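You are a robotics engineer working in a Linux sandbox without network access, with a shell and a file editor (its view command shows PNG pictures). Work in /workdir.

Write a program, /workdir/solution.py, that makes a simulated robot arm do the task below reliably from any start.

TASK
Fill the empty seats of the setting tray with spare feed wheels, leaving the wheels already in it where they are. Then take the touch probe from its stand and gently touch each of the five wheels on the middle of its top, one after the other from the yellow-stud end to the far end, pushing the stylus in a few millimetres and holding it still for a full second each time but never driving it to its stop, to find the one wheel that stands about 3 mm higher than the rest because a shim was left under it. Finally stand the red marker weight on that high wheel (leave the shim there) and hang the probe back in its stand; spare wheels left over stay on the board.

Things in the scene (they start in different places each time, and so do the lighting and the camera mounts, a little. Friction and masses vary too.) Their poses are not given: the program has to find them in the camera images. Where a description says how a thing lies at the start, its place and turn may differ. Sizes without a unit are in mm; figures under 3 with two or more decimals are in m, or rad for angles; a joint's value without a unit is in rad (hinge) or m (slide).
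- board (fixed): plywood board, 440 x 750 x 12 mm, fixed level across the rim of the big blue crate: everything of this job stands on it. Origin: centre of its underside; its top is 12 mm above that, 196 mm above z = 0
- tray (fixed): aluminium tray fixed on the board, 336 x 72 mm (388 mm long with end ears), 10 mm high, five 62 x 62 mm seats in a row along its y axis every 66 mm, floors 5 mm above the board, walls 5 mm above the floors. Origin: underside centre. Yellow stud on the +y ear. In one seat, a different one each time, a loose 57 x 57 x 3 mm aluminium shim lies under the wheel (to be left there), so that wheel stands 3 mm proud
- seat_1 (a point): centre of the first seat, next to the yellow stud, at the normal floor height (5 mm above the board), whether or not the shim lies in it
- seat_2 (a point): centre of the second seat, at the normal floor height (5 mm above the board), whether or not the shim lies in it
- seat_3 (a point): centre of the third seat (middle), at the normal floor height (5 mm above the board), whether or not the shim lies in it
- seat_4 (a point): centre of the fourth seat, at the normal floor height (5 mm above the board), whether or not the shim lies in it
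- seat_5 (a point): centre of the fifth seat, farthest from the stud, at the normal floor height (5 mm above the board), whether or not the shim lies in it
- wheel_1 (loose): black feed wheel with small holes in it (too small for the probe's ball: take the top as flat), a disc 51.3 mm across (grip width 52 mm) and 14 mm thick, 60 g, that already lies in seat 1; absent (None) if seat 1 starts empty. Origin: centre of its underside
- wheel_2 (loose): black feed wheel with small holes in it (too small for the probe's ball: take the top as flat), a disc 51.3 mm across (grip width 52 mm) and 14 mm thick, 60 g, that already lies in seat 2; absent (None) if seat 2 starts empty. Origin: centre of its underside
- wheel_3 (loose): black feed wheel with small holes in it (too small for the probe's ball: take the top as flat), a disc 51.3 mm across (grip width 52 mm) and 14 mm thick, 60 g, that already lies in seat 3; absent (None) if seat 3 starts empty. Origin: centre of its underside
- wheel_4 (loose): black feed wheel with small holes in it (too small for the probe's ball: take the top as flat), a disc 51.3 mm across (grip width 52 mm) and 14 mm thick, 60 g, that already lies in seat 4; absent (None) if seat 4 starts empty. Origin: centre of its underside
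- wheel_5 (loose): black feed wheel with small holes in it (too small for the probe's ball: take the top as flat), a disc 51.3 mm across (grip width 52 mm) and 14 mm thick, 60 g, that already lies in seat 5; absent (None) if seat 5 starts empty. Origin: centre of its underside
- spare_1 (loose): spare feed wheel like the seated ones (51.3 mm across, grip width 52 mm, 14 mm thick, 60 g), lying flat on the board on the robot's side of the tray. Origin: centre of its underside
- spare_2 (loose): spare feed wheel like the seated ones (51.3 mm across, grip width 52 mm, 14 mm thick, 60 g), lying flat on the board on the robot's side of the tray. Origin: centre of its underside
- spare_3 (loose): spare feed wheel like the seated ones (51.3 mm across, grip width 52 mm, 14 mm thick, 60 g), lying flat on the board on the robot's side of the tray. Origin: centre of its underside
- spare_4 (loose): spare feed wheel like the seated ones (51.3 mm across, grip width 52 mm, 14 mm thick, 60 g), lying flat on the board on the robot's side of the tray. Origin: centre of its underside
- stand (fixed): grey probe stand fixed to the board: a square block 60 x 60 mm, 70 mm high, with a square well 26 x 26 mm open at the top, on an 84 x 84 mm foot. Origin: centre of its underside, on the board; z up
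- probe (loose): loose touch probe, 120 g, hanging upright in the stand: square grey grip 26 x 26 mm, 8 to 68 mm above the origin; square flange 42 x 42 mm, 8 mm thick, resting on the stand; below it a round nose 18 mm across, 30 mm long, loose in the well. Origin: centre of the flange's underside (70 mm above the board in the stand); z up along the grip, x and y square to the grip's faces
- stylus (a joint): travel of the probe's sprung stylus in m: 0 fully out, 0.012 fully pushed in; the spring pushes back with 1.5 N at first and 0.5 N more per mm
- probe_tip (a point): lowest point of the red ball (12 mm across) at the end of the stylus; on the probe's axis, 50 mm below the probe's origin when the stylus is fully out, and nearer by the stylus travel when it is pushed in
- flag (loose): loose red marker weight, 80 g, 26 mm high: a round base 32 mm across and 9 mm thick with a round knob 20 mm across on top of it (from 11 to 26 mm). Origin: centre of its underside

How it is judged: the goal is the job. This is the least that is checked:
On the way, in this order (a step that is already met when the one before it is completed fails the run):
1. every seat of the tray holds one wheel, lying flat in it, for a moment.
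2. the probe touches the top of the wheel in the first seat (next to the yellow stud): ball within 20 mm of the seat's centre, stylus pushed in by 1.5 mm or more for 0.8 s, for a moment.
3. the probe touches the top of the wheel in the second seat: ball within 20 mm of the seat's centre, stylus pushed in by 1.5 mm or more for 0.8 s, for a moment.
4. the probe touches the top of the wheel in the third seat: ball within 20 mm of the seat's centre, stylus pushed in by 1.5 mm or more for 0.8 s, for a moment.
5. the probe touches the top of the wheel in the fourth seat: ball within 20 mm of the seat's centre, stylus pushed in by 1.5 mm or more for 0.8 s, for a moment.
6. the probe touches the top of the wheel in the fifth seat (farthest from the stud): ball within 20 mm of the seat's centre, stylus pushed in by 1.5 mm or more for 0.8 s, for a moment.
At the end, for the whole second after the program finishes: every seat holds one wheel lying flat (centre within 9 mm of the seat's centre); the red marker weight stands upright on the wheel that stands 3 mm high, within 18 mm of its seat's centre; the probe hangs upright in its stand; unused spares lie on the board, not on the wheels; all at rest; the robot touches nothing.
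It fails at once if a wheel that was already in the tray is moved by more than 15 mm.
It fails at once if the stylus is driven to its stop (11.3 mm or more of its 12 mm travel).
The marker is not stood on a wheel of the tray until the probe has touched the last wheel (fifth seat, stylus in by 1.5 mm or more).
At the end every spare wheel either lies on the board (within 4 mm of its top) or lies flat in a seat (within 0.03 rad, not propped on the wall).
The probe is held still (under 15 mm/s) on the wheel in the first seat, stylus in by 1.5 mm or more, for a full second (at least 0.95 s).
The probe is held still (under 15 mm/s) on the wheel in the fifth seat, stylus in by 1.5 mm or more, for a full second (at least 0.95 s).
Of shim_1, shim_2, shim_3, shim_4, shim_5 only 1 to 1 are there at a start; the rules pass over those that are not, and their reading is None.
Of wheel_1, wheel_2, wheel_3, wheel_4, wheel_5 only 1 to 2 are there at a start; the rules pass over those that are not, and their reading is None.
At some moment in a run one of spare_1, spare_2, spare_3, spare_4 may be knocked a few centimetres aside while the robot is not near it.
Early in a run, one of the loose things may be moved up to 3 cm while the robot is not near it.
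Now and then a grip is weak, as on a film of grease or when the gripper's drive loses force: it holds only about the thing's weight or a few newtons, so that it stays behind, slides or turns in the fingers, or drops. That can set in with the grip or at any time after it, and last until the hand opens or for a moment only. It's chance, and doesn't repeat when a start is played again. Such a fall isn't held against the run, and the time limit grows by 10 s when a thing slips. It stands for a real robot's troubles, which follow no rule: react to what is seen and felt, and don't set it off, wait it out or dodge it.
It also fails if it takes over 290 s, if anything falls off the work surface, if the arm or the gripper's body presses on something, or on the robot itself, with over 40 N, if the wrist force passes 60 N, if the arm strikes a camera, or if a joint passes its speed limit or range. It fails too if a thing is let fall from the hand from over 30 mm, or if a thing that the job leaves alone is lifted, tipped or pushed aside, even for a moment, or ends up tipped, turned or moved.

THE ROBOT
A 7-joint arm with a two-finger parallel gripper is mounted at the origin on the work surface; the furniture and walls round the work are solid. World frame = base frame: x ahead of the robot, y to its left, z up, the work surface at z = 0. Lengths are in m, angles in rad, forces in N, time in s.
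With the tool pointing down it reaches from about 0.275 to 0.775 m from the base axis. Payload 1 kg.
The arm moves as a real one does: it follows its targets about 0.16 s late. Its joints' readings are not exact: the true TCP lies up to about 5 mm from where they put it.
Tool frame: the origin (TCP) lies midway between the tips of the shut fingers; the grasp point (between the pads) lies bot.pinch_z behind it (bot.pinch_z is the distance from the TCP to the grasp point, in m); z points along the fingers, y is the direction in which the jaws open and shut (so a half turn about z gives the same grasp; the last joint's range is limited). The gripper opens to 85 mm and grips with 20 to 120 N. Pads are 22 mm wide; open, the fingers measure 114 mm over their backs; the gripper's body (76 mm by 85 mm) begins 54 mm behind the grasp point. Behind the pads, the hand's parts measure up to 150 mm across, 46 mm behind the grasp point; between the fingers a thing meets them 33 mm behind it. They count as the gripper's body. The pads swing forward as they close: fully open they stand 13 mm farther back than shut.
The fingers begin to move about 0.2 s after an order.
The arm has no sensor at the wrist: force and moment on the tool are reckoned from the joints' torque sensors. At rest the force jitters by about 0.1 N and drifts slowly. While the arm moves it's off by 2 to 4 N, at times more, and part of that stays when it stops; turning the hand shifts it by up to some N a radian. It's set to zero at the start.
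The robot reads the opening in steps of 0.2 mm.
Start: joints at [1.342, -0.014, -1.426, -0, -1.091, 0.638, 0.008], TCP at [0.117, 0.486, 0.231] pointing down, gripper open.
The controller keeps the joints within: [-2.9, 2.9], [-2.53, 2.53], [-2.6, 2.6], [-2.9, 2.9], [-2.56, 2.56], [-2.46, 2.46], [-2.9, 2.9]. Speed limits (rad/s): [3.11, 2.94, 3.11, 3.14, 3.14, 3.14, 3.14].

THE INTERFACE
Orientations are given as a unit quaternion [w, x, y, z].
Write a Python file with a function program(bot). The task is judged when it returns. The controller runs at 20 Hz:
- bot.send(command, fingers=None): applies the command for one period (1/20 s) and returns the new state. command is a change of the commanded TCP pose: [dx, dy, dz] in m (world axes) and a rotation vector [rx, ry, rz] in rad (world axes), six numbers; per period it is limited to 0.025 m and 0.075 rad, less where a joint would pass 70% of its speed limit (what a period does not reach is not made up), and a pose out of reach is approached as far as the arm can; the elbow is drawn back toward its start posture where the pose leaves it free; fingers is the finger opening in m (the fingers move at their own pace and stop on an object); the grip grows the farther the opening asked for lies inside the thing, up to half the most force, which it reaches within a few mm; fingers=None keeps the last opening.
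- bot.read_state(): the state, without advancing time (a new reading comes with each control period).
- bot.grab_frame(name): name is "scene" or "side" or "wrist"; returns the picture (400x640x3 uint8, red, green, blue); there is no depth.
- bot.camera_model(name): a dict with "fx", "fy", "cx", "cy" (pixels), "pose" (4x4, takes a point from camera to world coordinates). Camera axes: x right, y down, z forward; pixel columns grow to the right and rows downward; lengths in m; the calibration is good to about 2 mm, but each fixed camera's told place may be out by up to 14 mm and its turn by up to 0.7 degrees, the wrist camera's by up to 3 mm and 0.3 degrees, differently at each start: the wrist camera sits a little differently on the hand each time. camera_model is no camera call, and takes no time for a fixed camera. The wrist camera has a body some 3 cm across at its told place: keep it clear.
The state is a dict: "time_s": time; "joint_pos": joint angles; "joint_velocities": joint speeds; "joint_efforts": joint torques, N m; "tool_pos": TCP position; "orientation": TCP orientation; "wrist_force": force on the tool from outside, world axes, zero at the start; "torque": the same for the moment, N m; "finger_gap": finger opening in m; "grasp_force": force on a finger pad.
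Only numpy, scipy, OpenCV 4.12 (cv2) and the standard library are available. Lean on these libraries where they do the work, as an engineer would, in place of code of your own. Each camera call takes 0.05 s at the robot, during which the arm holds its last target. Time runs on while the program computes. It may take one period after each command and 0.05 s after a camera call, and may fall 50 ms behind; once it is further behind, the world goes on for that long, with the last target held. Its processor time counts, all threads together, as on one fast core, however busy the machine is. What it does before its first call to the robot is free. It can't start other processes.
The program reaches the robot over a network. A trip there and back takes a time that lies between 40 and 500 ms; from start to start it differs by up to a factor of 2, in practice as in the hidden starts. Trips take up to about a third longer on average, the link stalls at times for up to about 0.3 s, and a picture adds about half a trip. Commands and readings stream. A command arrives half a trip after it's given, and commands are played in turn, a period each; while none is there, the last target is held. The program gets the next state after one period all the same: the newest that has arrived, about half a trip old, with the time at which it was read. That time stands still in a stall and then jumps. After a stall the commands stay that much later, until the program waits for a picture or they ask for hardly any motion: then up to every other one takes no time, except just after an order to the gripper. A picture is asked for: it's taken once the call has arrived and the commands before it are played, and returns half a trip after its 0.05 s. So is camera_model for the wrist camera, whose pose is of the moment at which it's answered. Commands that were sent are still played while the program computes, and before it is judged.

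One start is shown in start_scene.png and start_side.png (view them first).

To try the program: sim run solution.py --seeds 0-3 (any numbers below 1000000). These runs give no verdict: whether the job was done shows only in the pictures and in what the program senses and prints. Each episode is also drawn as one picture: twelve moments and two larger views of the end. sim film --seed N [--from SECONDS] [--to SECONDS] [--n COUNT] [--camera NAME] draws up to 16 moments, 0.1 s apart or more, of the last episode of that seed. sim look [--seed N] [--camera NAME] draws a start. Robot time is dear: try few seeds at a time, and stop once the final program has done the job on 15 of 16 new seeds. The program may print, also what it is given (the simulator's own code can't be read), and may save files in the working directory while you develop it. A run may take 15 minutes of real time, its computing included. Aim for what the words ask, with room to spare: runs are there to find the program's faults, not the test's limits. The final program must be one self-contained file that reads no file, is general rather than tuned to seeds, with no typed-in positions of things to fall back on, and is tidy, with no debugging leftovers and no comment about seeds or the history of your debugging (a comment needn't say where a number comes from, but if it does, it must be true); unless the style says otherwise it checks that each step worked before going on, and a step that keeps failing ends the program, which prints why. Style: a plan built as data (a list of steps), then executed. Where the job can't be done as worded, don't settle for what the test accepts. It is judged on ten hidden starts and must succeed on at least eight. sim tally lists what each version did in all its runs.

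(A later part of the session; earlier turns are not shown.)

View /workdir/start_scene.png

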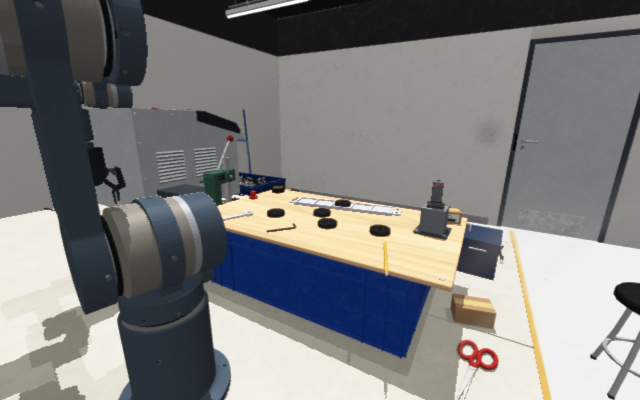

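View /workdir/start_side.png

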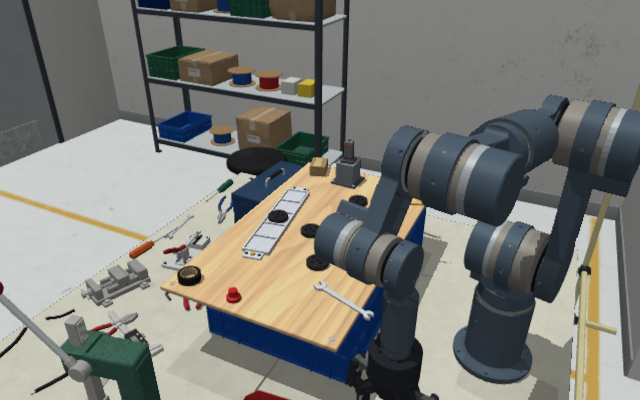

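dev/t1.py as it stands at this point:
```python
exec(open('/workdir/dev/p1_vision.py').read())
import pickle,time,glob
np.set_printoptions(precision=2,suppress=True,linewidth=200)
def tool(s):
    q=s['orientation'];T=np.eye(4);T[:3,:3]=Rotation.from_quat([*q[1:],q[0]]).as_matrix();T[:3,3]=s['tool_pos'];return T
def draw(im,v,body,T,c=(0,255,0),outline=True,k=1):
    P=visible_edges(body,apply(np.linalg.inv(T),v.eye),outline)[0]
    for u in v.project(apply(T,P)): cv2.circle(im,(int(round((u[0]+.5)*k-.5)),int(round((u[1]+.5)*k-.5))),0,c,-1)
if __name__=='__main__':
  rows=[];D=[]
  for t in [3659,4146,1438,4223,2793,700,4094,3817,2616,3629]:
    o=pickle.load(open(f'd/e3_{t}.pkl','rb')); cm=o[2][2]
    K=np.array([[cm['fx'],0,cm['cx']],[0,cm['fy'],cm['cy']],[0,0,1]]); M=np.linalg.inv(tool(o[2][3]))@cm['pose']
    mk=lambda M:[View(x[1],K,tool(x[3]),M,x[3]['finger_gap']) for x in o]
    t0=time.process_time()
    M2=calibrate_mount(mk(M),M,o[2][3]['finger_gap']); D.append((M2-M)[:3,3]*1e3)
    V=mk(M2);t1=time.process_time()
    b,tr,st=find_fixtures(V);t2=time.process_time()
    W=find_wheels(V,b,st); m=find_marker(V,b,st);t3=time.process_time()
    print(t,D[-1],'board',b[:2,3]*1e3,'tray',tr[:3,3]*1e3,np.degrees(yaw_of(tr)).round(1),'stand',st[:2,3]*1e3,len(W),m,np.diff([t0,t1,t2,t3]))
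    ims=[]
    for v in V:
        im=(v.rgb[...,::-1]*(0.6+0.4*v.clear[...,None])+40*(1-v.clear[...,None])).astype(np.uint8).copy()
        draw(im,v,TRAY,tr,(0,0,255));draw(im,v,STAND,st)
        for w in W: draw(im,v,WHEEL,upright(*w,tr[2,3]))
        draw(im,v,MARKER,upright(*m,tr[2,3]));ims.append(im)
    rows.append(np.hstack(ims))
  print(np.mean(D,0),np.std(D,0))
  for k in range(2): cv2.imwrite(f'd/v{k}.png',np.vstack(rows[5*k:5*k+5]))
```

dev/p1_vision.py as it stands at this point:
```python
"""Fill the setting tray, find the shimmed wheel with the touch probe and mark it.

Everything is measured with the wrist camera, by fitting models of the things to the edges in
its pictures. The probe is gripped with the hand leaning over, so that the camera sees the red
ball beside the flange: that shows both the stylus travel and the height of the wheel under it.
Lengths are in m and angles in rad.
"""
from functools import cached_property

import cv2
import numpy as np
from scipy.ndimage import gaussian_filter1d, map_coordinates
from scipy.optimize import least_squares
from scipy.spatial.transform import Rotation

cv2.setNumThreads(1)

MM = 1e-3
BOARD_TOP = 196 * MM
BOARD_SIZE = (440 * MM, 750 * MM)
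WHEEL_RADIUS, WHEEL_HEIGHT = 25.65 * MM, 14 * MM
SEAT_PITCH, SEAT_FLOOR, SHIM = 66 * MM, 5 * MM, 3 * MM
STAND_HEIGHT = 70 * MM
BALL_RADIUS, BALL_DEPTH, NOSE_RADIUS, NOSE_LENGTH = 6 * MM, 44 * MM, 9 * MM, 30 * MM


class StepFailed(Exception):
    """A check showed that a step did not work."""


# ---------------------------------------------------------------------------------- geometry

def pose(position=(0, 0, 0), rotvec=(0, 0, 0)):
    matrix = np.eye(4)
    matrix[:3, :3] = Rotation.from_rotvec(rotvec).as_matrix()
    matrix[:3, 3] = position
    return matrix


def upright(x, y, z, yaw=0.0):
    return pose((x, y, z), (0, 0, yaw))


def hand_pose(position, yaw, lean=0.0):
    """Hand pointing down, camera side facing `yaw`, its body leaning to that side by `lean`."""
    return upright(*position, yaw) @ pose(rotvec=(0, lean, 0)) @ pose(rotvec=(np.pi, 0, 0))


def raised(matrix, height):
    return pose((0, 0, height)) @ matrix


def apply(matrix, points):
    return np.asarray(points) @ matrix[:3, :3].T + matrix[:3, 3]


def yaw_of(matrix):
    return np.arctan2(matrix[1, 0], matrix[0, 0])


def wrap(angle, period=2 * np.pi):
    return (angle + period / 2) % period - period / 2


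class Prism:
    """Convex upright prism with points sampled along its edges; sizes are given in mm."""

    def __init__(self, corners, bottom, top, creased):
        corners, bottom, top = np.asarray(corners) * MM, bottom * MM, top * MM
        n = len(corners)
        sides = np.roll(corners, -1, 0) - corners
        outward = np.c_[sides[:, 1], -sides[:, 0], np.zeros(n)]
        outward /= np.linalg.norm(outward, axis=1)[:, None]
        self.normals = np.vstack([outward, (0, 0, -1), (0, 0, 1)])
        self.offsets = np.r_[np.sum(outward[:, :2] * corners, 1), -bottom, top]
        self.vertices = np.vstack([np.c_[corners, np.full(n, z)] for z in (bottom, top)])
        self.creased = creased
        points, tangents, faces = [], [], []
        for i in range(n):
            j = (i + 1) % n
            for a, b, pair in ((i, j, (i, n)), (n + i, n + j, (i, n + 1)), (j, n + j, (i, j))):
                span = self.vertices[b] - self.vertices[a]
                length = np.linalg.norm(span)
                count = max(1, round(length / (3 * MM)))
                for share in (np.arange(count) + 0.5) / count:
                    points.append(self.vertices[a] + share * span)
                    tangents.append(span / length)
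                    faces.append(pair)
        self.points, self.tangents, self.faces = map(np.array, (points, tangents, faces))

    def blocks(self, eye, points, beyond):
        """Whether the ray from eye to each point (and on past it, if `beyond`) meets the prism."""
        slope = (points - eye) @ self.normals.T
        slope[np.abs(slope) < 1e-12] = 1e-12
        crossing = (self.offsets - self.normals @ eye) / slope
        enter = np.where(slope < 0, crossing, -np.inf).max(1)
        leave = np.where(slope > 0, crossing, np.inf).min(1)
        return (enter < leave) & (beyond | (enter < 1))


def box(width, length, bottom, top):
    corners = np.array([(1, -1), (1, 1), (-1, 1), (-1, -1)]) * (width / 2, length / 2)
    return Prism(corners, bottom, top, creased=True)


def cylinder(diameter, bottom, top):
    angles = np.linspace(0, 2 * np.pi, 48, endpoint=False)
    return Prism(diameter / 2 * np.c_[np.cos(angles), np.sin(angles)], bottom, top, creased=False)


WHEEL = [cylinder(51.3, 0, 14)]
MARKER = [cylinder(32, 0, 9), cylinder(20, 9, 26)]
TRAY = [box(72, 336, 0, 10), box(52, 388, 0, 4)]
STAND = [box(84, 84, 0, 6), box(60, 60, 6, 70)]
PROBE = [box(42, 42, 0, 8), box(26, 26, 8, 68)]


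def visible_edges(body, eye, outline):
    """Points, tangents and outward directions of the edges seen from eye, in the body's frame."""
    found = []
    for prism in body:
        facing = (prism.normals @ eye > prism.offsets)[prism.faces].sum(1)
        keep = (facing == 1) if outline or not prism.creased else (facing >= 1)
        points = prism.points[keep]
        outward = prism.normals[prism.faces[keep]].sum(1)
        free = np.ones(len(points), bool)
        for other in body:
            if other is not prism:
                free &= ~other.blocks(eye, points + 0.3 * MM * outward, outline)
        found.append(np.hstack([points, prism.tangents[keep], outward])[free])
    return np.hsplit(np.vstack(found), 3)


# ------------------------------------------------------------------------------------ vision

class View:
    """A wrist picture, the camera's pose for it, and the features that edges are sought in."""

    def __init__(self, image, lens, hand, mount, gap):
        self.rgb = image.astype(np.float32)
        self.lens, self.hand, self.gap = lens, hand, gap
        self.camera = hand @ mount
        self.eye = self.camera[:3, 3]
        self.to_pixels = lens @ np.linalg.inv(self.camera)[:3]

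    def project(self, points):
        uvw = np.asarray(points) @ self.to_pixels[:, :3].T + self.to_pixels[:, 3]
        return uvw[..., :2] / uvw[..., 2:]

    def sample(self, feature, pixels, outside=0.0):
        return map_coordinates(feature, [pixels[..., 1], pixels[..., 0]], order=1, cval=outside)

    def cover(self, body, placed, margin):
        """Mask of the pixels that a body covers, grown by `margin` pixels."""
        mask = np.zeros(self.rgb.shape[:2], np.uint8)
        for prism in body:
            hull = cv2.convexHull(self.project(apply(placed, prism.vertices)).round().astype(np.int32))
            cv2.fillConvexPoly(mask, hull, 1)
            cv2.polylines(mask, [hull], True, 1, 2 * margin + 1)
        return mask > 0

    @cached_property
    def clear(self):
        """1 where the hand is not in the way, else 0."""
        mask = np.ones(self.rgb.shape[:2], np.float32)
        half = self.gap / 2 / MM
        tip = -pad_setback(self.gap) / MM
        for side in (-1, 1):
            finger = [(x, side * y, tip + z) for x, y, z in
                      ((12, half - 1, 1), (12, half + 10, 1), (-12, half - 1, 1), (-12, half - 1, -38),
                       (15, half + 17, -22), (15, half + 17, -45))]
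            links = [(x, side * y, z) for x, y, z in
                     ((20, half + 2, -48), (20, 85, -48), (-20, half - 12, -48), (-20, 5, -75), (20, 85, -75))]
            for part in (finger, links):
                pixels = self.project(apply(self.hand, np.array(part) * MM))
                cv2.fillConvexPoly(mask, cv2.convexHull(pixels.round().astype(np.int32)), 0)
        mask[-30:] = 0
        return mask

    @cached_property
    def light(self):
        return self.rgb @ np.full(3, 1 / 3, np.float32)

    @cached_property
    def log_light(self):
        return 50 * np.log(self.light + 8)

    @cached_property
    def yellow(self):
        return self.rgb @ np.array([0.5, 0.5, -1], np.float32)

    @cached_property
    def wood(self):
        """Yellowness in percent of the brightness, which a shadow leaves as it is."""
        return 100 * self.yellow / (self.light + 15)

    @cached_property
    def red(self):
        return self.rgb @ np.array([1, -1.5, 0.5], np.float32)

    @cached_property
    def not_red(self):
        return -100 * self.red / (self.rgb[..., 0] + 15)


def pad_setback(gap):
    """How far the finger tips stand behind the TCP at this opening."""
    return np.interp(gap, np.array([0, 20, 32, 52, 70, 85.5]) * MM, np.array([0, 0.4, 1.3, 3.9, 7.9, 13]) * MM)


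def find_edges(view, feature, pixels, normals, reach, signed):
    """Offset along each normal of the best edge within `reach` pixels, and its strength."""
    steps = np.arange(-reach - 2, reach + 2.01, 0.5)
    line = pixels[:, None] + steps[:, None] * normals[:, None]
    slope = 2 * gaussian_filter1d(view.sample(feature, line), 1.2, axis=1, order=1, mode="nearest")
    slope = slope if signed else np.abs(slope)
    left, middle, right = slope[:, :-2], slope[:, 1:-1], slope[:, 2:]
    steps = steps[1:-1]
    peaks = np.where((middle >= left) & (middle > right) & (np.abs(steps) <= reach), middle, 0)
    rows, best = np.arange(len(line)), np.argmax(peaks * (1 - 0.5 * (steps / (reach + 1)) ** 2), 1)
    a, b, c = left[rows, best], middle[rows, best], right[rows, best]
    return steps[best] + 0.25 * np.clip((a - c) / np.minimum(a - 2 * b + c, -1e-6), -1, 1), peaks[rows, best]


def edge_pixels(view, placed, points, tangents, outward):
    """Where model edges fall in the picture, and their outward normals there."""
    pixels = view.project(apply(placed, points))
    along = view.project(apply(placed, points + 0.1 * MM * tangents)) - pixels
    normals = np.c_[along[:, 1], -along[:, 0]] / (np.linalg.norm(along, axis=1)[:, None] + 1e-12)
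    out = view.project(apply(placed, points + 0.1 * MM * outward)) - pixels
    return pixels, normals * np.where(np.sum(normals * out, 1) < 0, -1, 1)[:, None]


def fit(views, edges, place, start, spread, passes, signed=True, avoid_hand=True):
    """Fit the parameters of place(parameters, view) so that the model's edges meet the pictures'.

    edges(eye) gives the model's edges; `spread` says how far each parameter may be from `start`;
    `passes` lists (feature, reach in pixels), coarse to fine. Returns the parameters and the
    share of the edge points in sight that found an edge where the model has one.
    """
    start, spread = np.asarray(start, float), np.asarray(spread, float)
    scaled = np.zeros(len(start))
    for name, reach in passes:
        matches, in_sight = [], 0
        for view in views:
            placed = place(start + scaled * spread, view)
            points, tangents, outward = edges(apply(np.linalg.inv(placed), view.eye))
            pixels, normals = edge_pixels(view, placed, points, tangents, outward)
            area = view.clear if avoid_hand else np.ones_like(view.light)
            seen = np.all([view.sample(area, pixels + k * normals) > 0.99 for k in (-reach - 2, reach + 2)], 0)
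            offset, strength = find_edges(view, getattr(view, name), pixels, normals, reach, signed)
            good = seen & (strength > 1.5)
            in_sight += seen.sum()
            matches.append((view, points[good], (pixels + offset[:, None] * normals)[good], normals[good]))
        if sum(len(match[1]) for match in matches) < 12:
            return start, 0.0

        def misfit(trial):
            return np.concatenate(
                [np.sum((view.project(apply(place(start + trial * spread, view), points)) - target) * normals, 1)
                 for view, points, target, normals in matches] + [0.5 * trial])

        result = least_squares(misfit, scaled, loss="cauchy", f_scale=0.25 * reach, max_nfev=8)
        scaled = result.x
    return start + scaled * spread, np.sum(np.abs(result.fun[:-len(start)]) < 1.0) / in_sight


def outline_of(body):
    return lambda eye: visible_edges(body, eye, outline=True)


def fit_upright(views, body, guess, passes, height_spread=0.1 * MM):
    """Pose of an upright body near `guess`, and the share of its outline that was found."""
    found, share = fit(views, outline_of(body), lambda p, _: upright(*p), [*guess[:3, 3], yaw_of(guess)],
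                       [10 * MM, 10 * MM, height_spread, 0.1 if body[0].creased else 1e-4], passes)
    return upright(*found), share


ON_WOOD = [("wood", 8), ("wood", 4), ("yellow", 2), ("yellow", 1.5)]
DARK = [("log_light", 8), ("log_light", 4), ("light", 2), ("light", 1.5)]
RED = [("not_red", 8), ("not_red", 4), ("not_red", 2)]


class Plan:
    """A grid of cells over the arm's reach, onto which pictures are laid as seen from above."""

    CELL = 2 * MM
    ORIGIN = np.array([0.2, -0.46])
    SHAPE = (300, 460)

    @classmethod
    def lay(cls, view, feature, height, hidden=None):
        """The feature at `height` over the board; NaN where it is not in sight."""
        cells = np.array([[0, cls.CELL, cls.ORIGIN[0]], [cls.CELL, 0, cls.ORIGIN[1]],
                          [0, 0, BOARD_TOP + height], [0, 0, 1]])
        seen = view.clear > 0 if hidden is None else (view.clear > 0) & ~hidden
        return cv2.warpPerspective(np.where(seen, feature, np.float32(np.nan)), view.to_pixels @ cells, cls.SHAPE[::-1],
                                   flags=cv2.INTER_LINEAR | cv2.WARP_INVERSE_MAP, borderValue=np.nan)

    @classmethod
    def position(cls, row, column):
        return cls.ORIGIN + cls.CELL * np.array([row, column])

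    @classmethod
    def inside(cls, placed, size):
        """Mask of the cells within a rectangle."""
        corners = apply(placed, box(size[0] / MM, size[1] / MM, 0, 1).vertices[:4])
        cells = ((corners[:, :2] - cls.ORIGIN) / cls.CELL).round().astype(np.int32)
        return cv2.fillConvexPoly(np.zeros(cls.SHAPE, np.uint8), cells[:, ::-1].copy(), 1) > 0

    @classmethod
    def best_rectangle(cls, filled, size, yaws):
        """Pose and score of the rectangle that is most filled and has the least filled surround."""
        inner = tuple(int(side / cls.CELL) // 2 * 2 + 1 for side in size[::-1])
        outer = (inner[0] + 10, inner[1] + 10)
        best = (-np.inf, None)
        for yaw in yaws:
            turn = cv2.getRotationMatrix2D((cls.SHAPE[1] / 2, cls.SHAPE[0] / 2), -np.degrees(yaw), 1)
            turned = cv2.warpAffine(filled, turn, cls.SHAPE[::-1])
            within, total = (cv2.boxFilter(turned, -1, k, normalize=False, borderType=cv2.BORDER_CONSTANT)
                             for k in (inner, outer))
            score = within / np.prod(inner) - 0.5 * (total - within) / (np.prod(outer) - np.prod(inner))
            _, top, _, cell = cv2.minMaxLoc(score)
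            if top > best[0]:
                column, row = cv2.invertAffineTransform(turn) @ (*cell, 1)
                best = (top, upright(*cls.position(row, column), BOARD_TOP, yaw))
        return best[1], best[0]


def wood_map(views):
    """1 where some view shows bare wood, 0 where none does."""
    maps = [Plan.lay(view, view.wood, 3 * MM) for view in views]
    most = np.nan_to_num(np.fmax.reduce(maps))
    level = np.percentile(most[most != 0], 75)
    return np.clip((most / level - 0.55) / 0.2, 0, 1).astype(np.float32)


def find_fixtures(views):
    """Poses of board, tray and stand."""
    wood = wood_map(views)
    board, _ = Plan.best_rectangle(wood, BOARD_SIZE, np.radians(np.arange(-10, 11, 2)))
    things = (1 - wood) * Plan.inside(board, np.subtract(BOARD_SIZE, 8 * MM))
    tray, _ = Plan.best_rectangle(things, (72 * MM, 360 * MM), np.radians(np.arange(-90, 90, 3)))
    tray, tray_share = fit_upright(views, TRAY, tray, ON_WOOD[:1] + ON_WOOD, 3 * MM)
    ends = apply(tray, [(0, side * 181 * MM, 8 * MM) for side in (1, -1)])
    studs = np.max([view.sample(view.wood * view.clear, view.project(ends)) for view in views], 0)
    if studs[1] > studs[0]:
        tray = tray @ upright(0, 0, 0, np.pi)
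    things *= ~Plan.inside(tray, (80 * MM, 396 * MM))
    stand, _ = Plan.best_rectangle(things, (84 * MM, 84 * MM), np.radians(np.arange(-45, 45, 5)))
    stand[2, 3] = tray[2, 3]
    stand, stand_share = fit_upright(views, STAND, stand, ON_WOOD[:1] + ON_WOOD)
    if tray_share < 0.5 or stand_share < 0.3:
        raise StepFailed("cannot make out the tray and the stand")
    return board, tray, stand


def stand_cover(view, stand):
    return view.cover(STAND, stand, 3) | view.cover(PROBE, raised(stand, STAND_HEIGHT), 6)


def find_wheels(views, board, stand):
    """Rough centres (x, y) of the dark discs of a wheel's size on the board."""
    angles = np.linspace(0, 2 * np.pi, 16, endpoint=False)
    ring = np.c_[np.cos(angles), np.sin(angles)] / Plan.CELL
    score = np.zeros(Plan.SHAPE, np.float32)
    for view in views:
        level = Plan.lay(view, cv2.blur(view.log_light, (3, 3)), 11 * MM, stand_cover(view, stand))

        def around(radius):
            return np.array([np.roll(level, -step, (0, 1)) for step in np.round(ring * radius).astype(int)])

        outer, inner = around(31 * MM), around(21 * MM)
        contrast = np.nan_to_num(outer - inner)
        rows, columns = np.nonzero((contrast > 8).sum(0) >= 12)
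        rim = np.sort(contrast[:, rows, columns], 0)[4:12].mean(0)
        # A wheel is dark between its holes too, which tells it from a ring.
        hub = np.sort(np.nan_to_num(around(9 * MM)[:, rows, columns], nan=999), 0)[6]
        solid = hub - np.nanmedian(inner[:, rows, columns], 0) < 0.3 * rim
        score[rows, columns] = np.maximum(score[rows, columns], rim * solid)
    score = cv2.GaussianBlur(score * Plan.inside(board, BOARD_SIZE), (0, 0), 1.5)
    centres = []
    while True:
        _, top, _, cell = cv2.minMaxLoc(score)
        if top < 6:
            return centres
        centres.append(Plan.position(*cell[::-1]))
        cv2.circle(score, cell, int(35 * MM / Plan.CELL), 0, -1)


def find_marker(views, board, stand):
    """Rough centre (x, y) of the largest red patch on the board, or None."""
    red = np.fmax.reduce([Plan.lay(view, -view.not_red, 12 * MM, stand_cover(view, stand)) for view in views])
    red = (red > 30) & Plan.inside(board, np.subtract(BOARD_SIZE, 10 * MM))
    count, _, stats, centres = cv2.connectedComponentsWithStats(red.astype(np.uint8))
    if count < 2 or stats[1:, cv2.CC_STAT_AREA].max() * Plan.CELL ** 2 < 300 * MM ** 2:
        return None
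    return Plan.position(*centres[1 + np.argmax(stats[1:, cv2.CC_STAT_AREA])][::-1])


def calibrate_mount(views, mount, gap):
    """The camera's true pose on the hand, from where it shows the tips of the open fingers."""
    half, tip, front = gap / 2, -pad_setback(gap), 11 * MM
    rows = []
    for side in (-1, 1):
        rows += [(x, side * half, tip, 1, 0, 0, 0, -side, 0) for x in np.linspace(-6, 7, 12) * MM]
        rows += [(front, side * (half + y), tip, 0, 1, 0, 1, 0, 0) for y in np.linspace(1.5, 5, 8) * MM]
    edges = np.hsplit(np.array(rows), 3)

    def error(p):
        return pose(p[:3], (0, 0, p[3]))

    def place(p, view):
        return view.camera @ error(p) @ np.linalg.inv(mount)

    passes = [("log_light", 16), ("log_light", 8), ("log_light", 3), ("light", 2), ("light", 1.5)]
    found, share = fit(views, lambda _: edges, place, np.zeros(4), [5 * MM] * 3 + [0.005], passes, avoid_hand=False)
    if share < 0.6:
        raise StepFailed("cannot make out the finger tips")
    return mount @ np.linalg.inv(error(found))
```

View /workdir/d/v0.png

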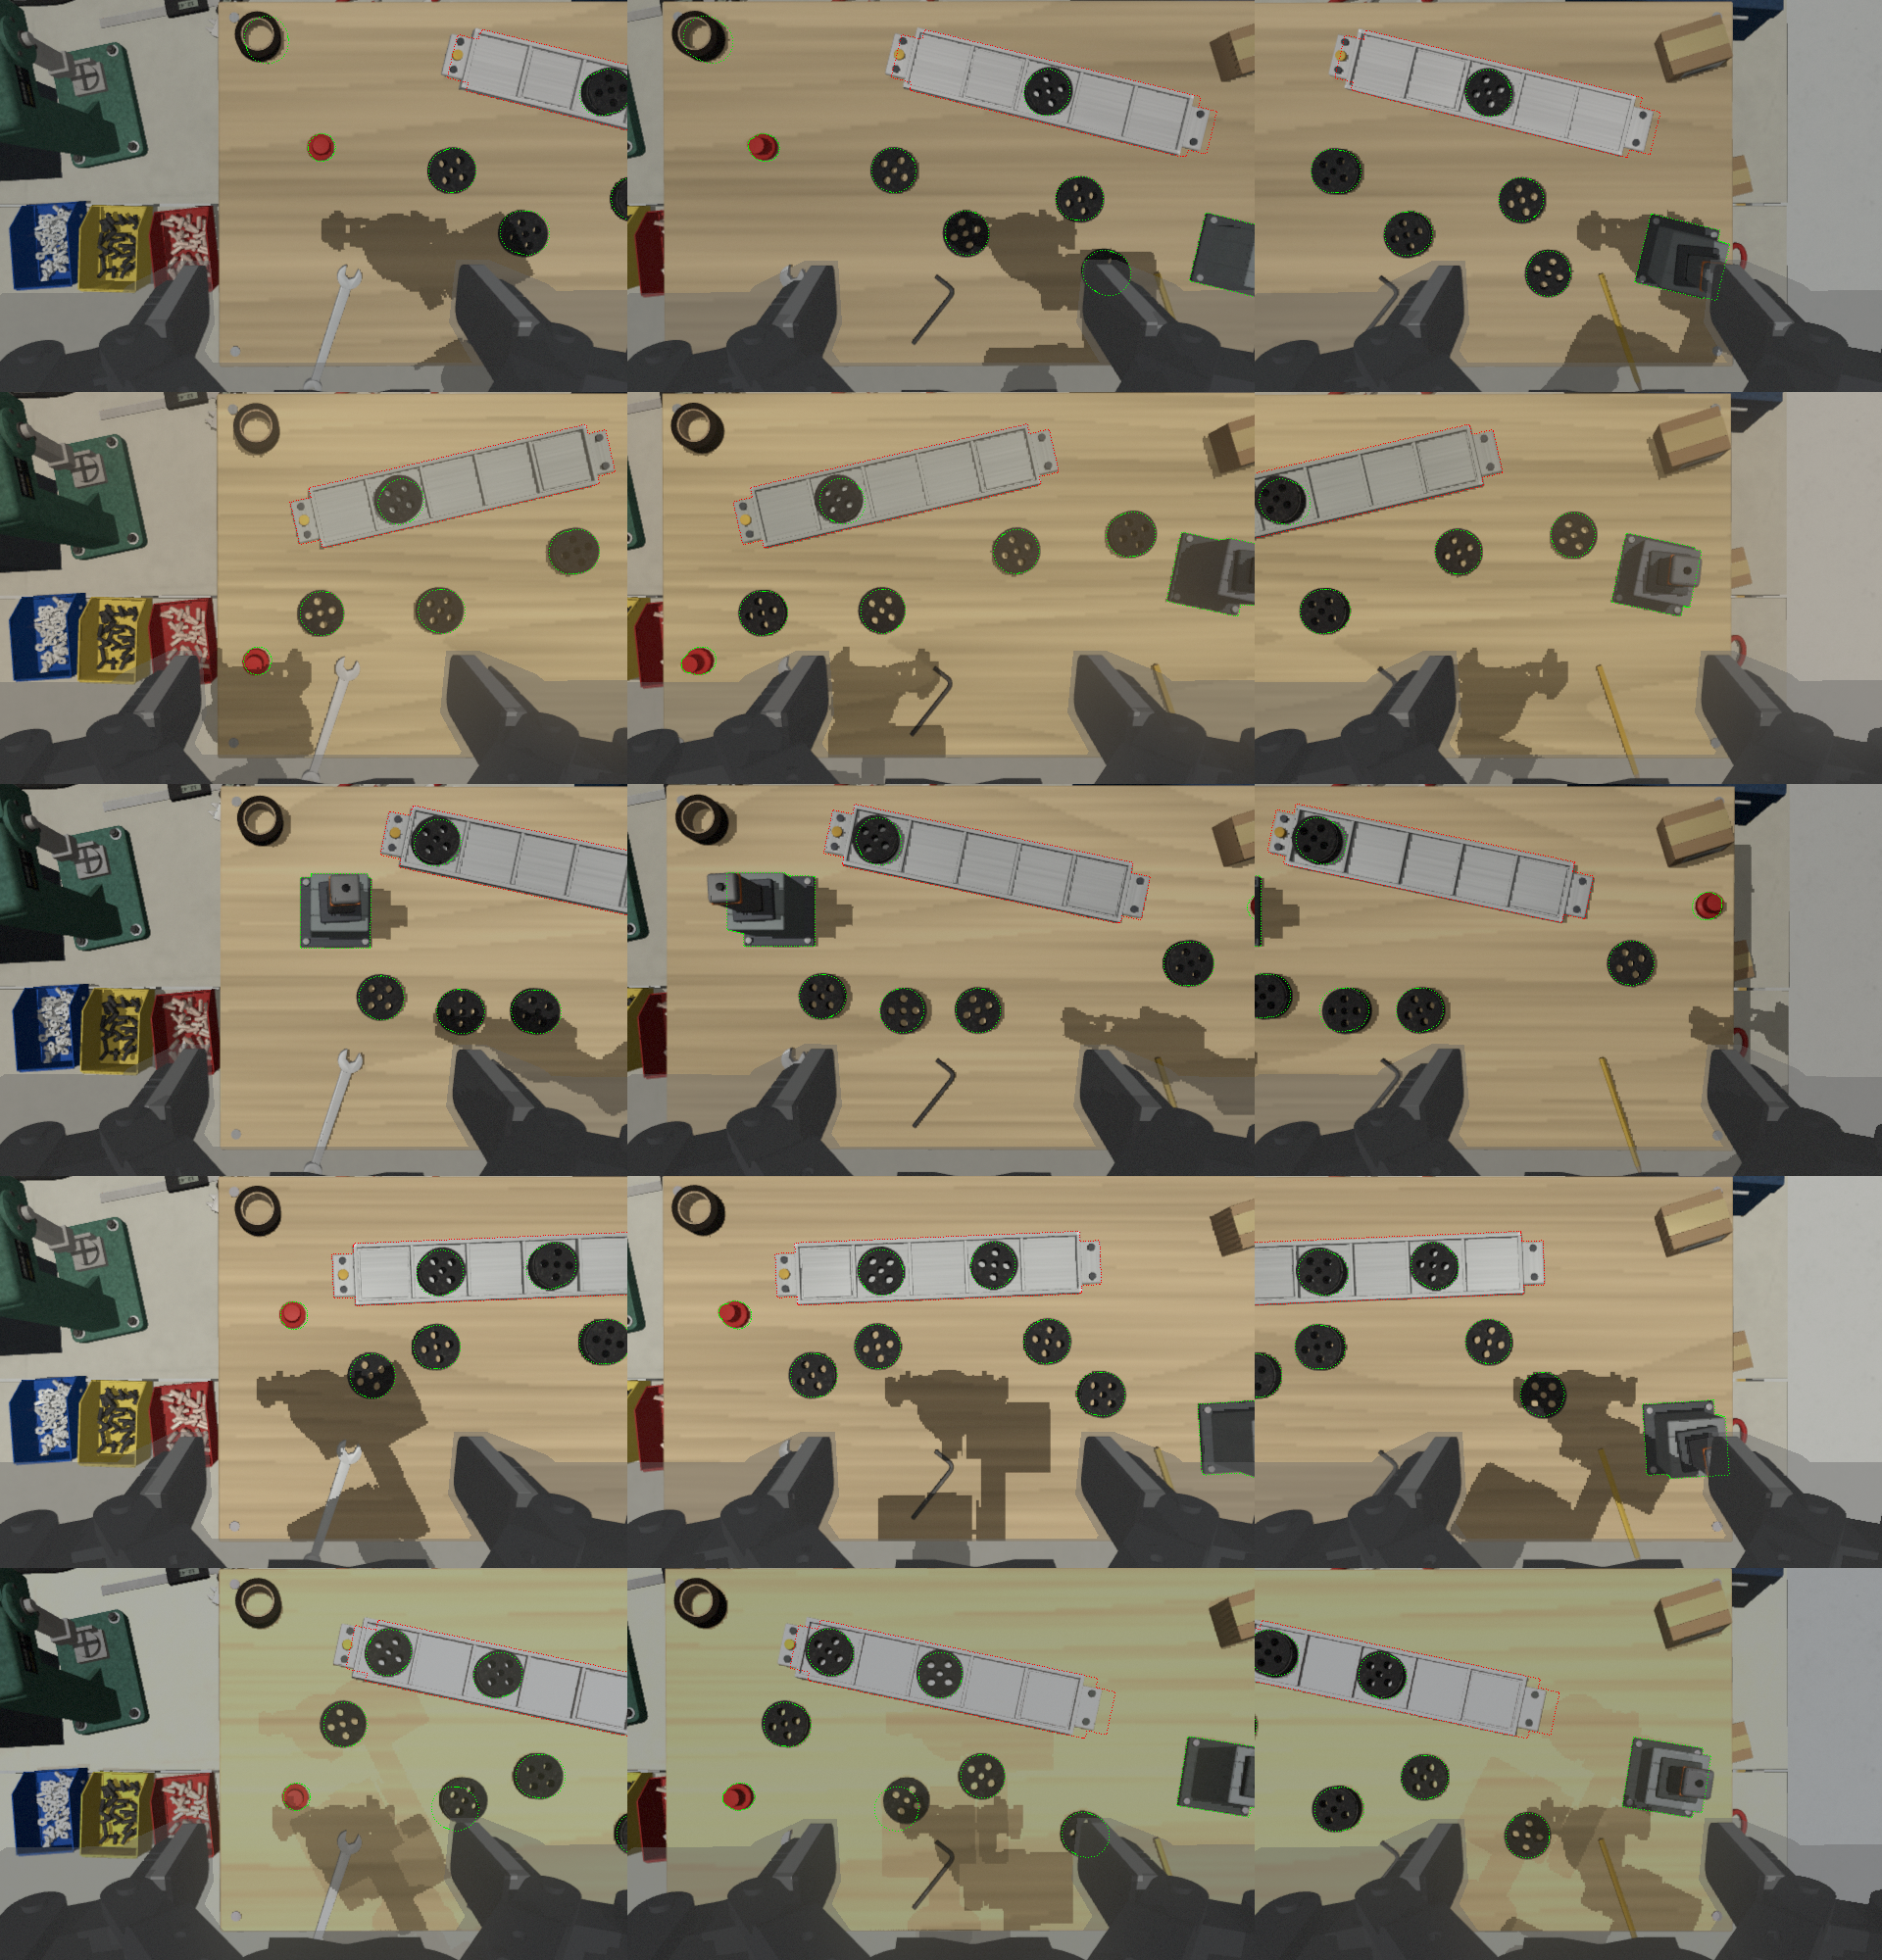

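```bash
cd /workdir; python3 - <<'E'
s=open('dev/p1_vision.py').read()
a=s.index('def find_wheels');b=s.index('def find_marker')
s=s[:a]+'''def fit_wheel(views, guess, height_spread=0.1 * MM):
    """Pose of the wheel lying near `guess`, or None if there is none."""
    wheel, share = fit_upright(views, WHEEL, guess, DARK, height_spread)
    view = min(views, key=lambda v: np.linalg.norm(v.eye[:2] - wheel[:2, 3]))

    def level(*radii):
        ring = np.vstack([cylinder(2 * radius, 14, 14).vertices for radius in radii])
        pixels = view.project(apply(wheel, ring))
        seen = view.sample(view.clear, pixels) > 0.99
        return np.median(view.sample(view.log_light, pixels[seen])) if seen.mean() > 0.4 else np.nan

    # A wheel is dark between its holes as well as at its rim, which tells it from a ring.
    hub, rim, outside = level(6, 8, 12), level(21), level(31)
    return wheel if share > 0.45 and outside - rim > 10 and hub - rim < 0.4 * (outside - rim) else None


def find_wheels(views, board, stand, height):
    """Poses of the wheels in sight on the board, taken to lie at `height`."""
    angles = np.linspace(0, 2 * np.pi, 16, endpoint=False)
    ring = np.c_[np.cos(angles), np.sin(angles)] / Plan.CELL
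    score = np.zeros(Plan.SHAPE, np.float32)
    for view in views:
        level = Plan.lay(view, cv2.blur(view.log_light, (2, 2)), 11 * MM, stand_cover(view, stand))
        outer, inner = (np.array([np.roll(level, -step, (0, 1)) for step in np.round(ring * radius).astype(int)])
                        for radius in (29.5 * MM, 22 * MM))
        contrast = np.nan_to_num(outer - inner)
        cells = (contrast > 5).sum(0) >= 11
        score[cells] = np.maximum(score[cells], np.sort(contrast[:, cells], 0)[:8].mean(0))
    score = cv2.GaussianBlur(score * Plan.inside(board, BOARD_SIZE), (0, 0), 1.0)
    wheels = []
    for _ in range(12):
        _, top, _, cell = cv2.minMaxLoc(score)
        if top < 4:
            break
        cv2.circle(score, cell, int(30 * MM / Plan.CELL), 0, -1)
        centre = Plan.position(*cell[::-1])
        for view in sorted(views, key=lambda v: np.linalg.norm(v.eye[:2] - centre))[:2]:
            wheel = fit_wheel([view], upright(*centre, height))
            if wheel is not None:
                wheels.append(wheel)
                break
    return wheels


'''+s[b:]
s=s.replace('''    tray, _ = Plan.best_rectangle(things, (72 * MM, 360 * MM), np.radians(np.arange(-90, 90, 3)))
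''','''    things = cv2.morphologyEx(things, cv2.MORPH_CLOSE, np.ones((7, 7), np.uint8))
    tray, _ = Plan.best_rectangle(things, (72 * MM, 360 * MM), np.radians(np.arange(-90, 90, 4)))
    tray, _ = Plan.best_rectangle(things, (64 * MM, 388 * MM), yaw_of(tray) + np.radians(np.arange(-3, 4)))
''')
open('dev/p1_vision.py','w').write(s)
s=open('dev/t1.py').read()
s=s.replace("find_wheels(V,b,st)","find_wheels(V,b,st,tr[2,3])").replace("upright(*w,tr[2,3])","w")
open('dev/t1.py','w').write(s)
E
python3 dev/t1.py
```

View /workdir/d/v1.png

```text
3659 [ 2.47 -1.07  0.3 ] board [494. -38.] tray [ 603.1  -125.38  197.09] -13.9 stand [ 407.02 -348.33] 5 [0.54 0.21] [0.06 0.28 0.27]
4146 [ 2.03  1.81 -0.15] board [494. -40.] tray [600.54  53.14 196.9 ] 12.8 stand [ 494.65 -322.4 ] 5 [0.39 0.29] [0.04 0.28 0.36]
1438 [ 3.   -0.82 -0.87] board [496. -40.] tray [618.2  -52.55 198.1 ] -11.7 stand [561.88 196.55] 5 [ 0.57 -0.38] [0.04 0.31 0.26]
4223 [ 0.64 -0.31  0.75] board [492. -38.] tray [601.41   4.77 196.39] 2.3 stand [ 399.69 -352.09] 6 [0.55 0.25] [0.03 0.23 0.3 ]
2793 [ 0.29 -0.22 -2.93] board [494. -40.] tray [581.16   2.83 197.62] -12.1 stand [ 460.24 -331.93] 6 [0.44 0.24] [0.03 0.23 0.25]
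700 [-1.31 -1.09 -1.79] board [492. -40.] tray [647.6    9.67 197.33] -6.1 stand [ 430.19 -349.91] 6 [0.58 0.27] [0.04 0.23 0.24]
4094 [ 0.96 -1.16  1.6 ] board [492. -40.] tray [640.69 -83.45 197.13] -3.6 stand [ 540.99 -343.12] 5 [0.48 0.29] [0.03 0.22 0.2 ]
3817 [0.9  0.6  0.24] board [492. -40.] tray [619.4  -19.87 197.75] -7.8 stand [533.45 224.88] 6 [ 0.43 -0.33] [0.03 0.23 0.24]
2616 [1.53 0.65 0.14] board [494. -40.] tray [612.25 -93.81 195.08] 8.2 stand [490.26 266.08] 5 [ 0.51 -0.35] [0.03 0.29 0.22]
3629 [ 0.91 -1.52  0.17] board [492. -40.] tray [626.15 -97.1  197.02] 7.9 stand [ 416.88 -345.56] 5 [0.5  0.28] [0.03 0.25 0.23]
[ 1.14 -0.31 -0.26] [1.15 0.99 1.23]
<string>:87: RuntimeWarning: invalid value encountered in divide
```

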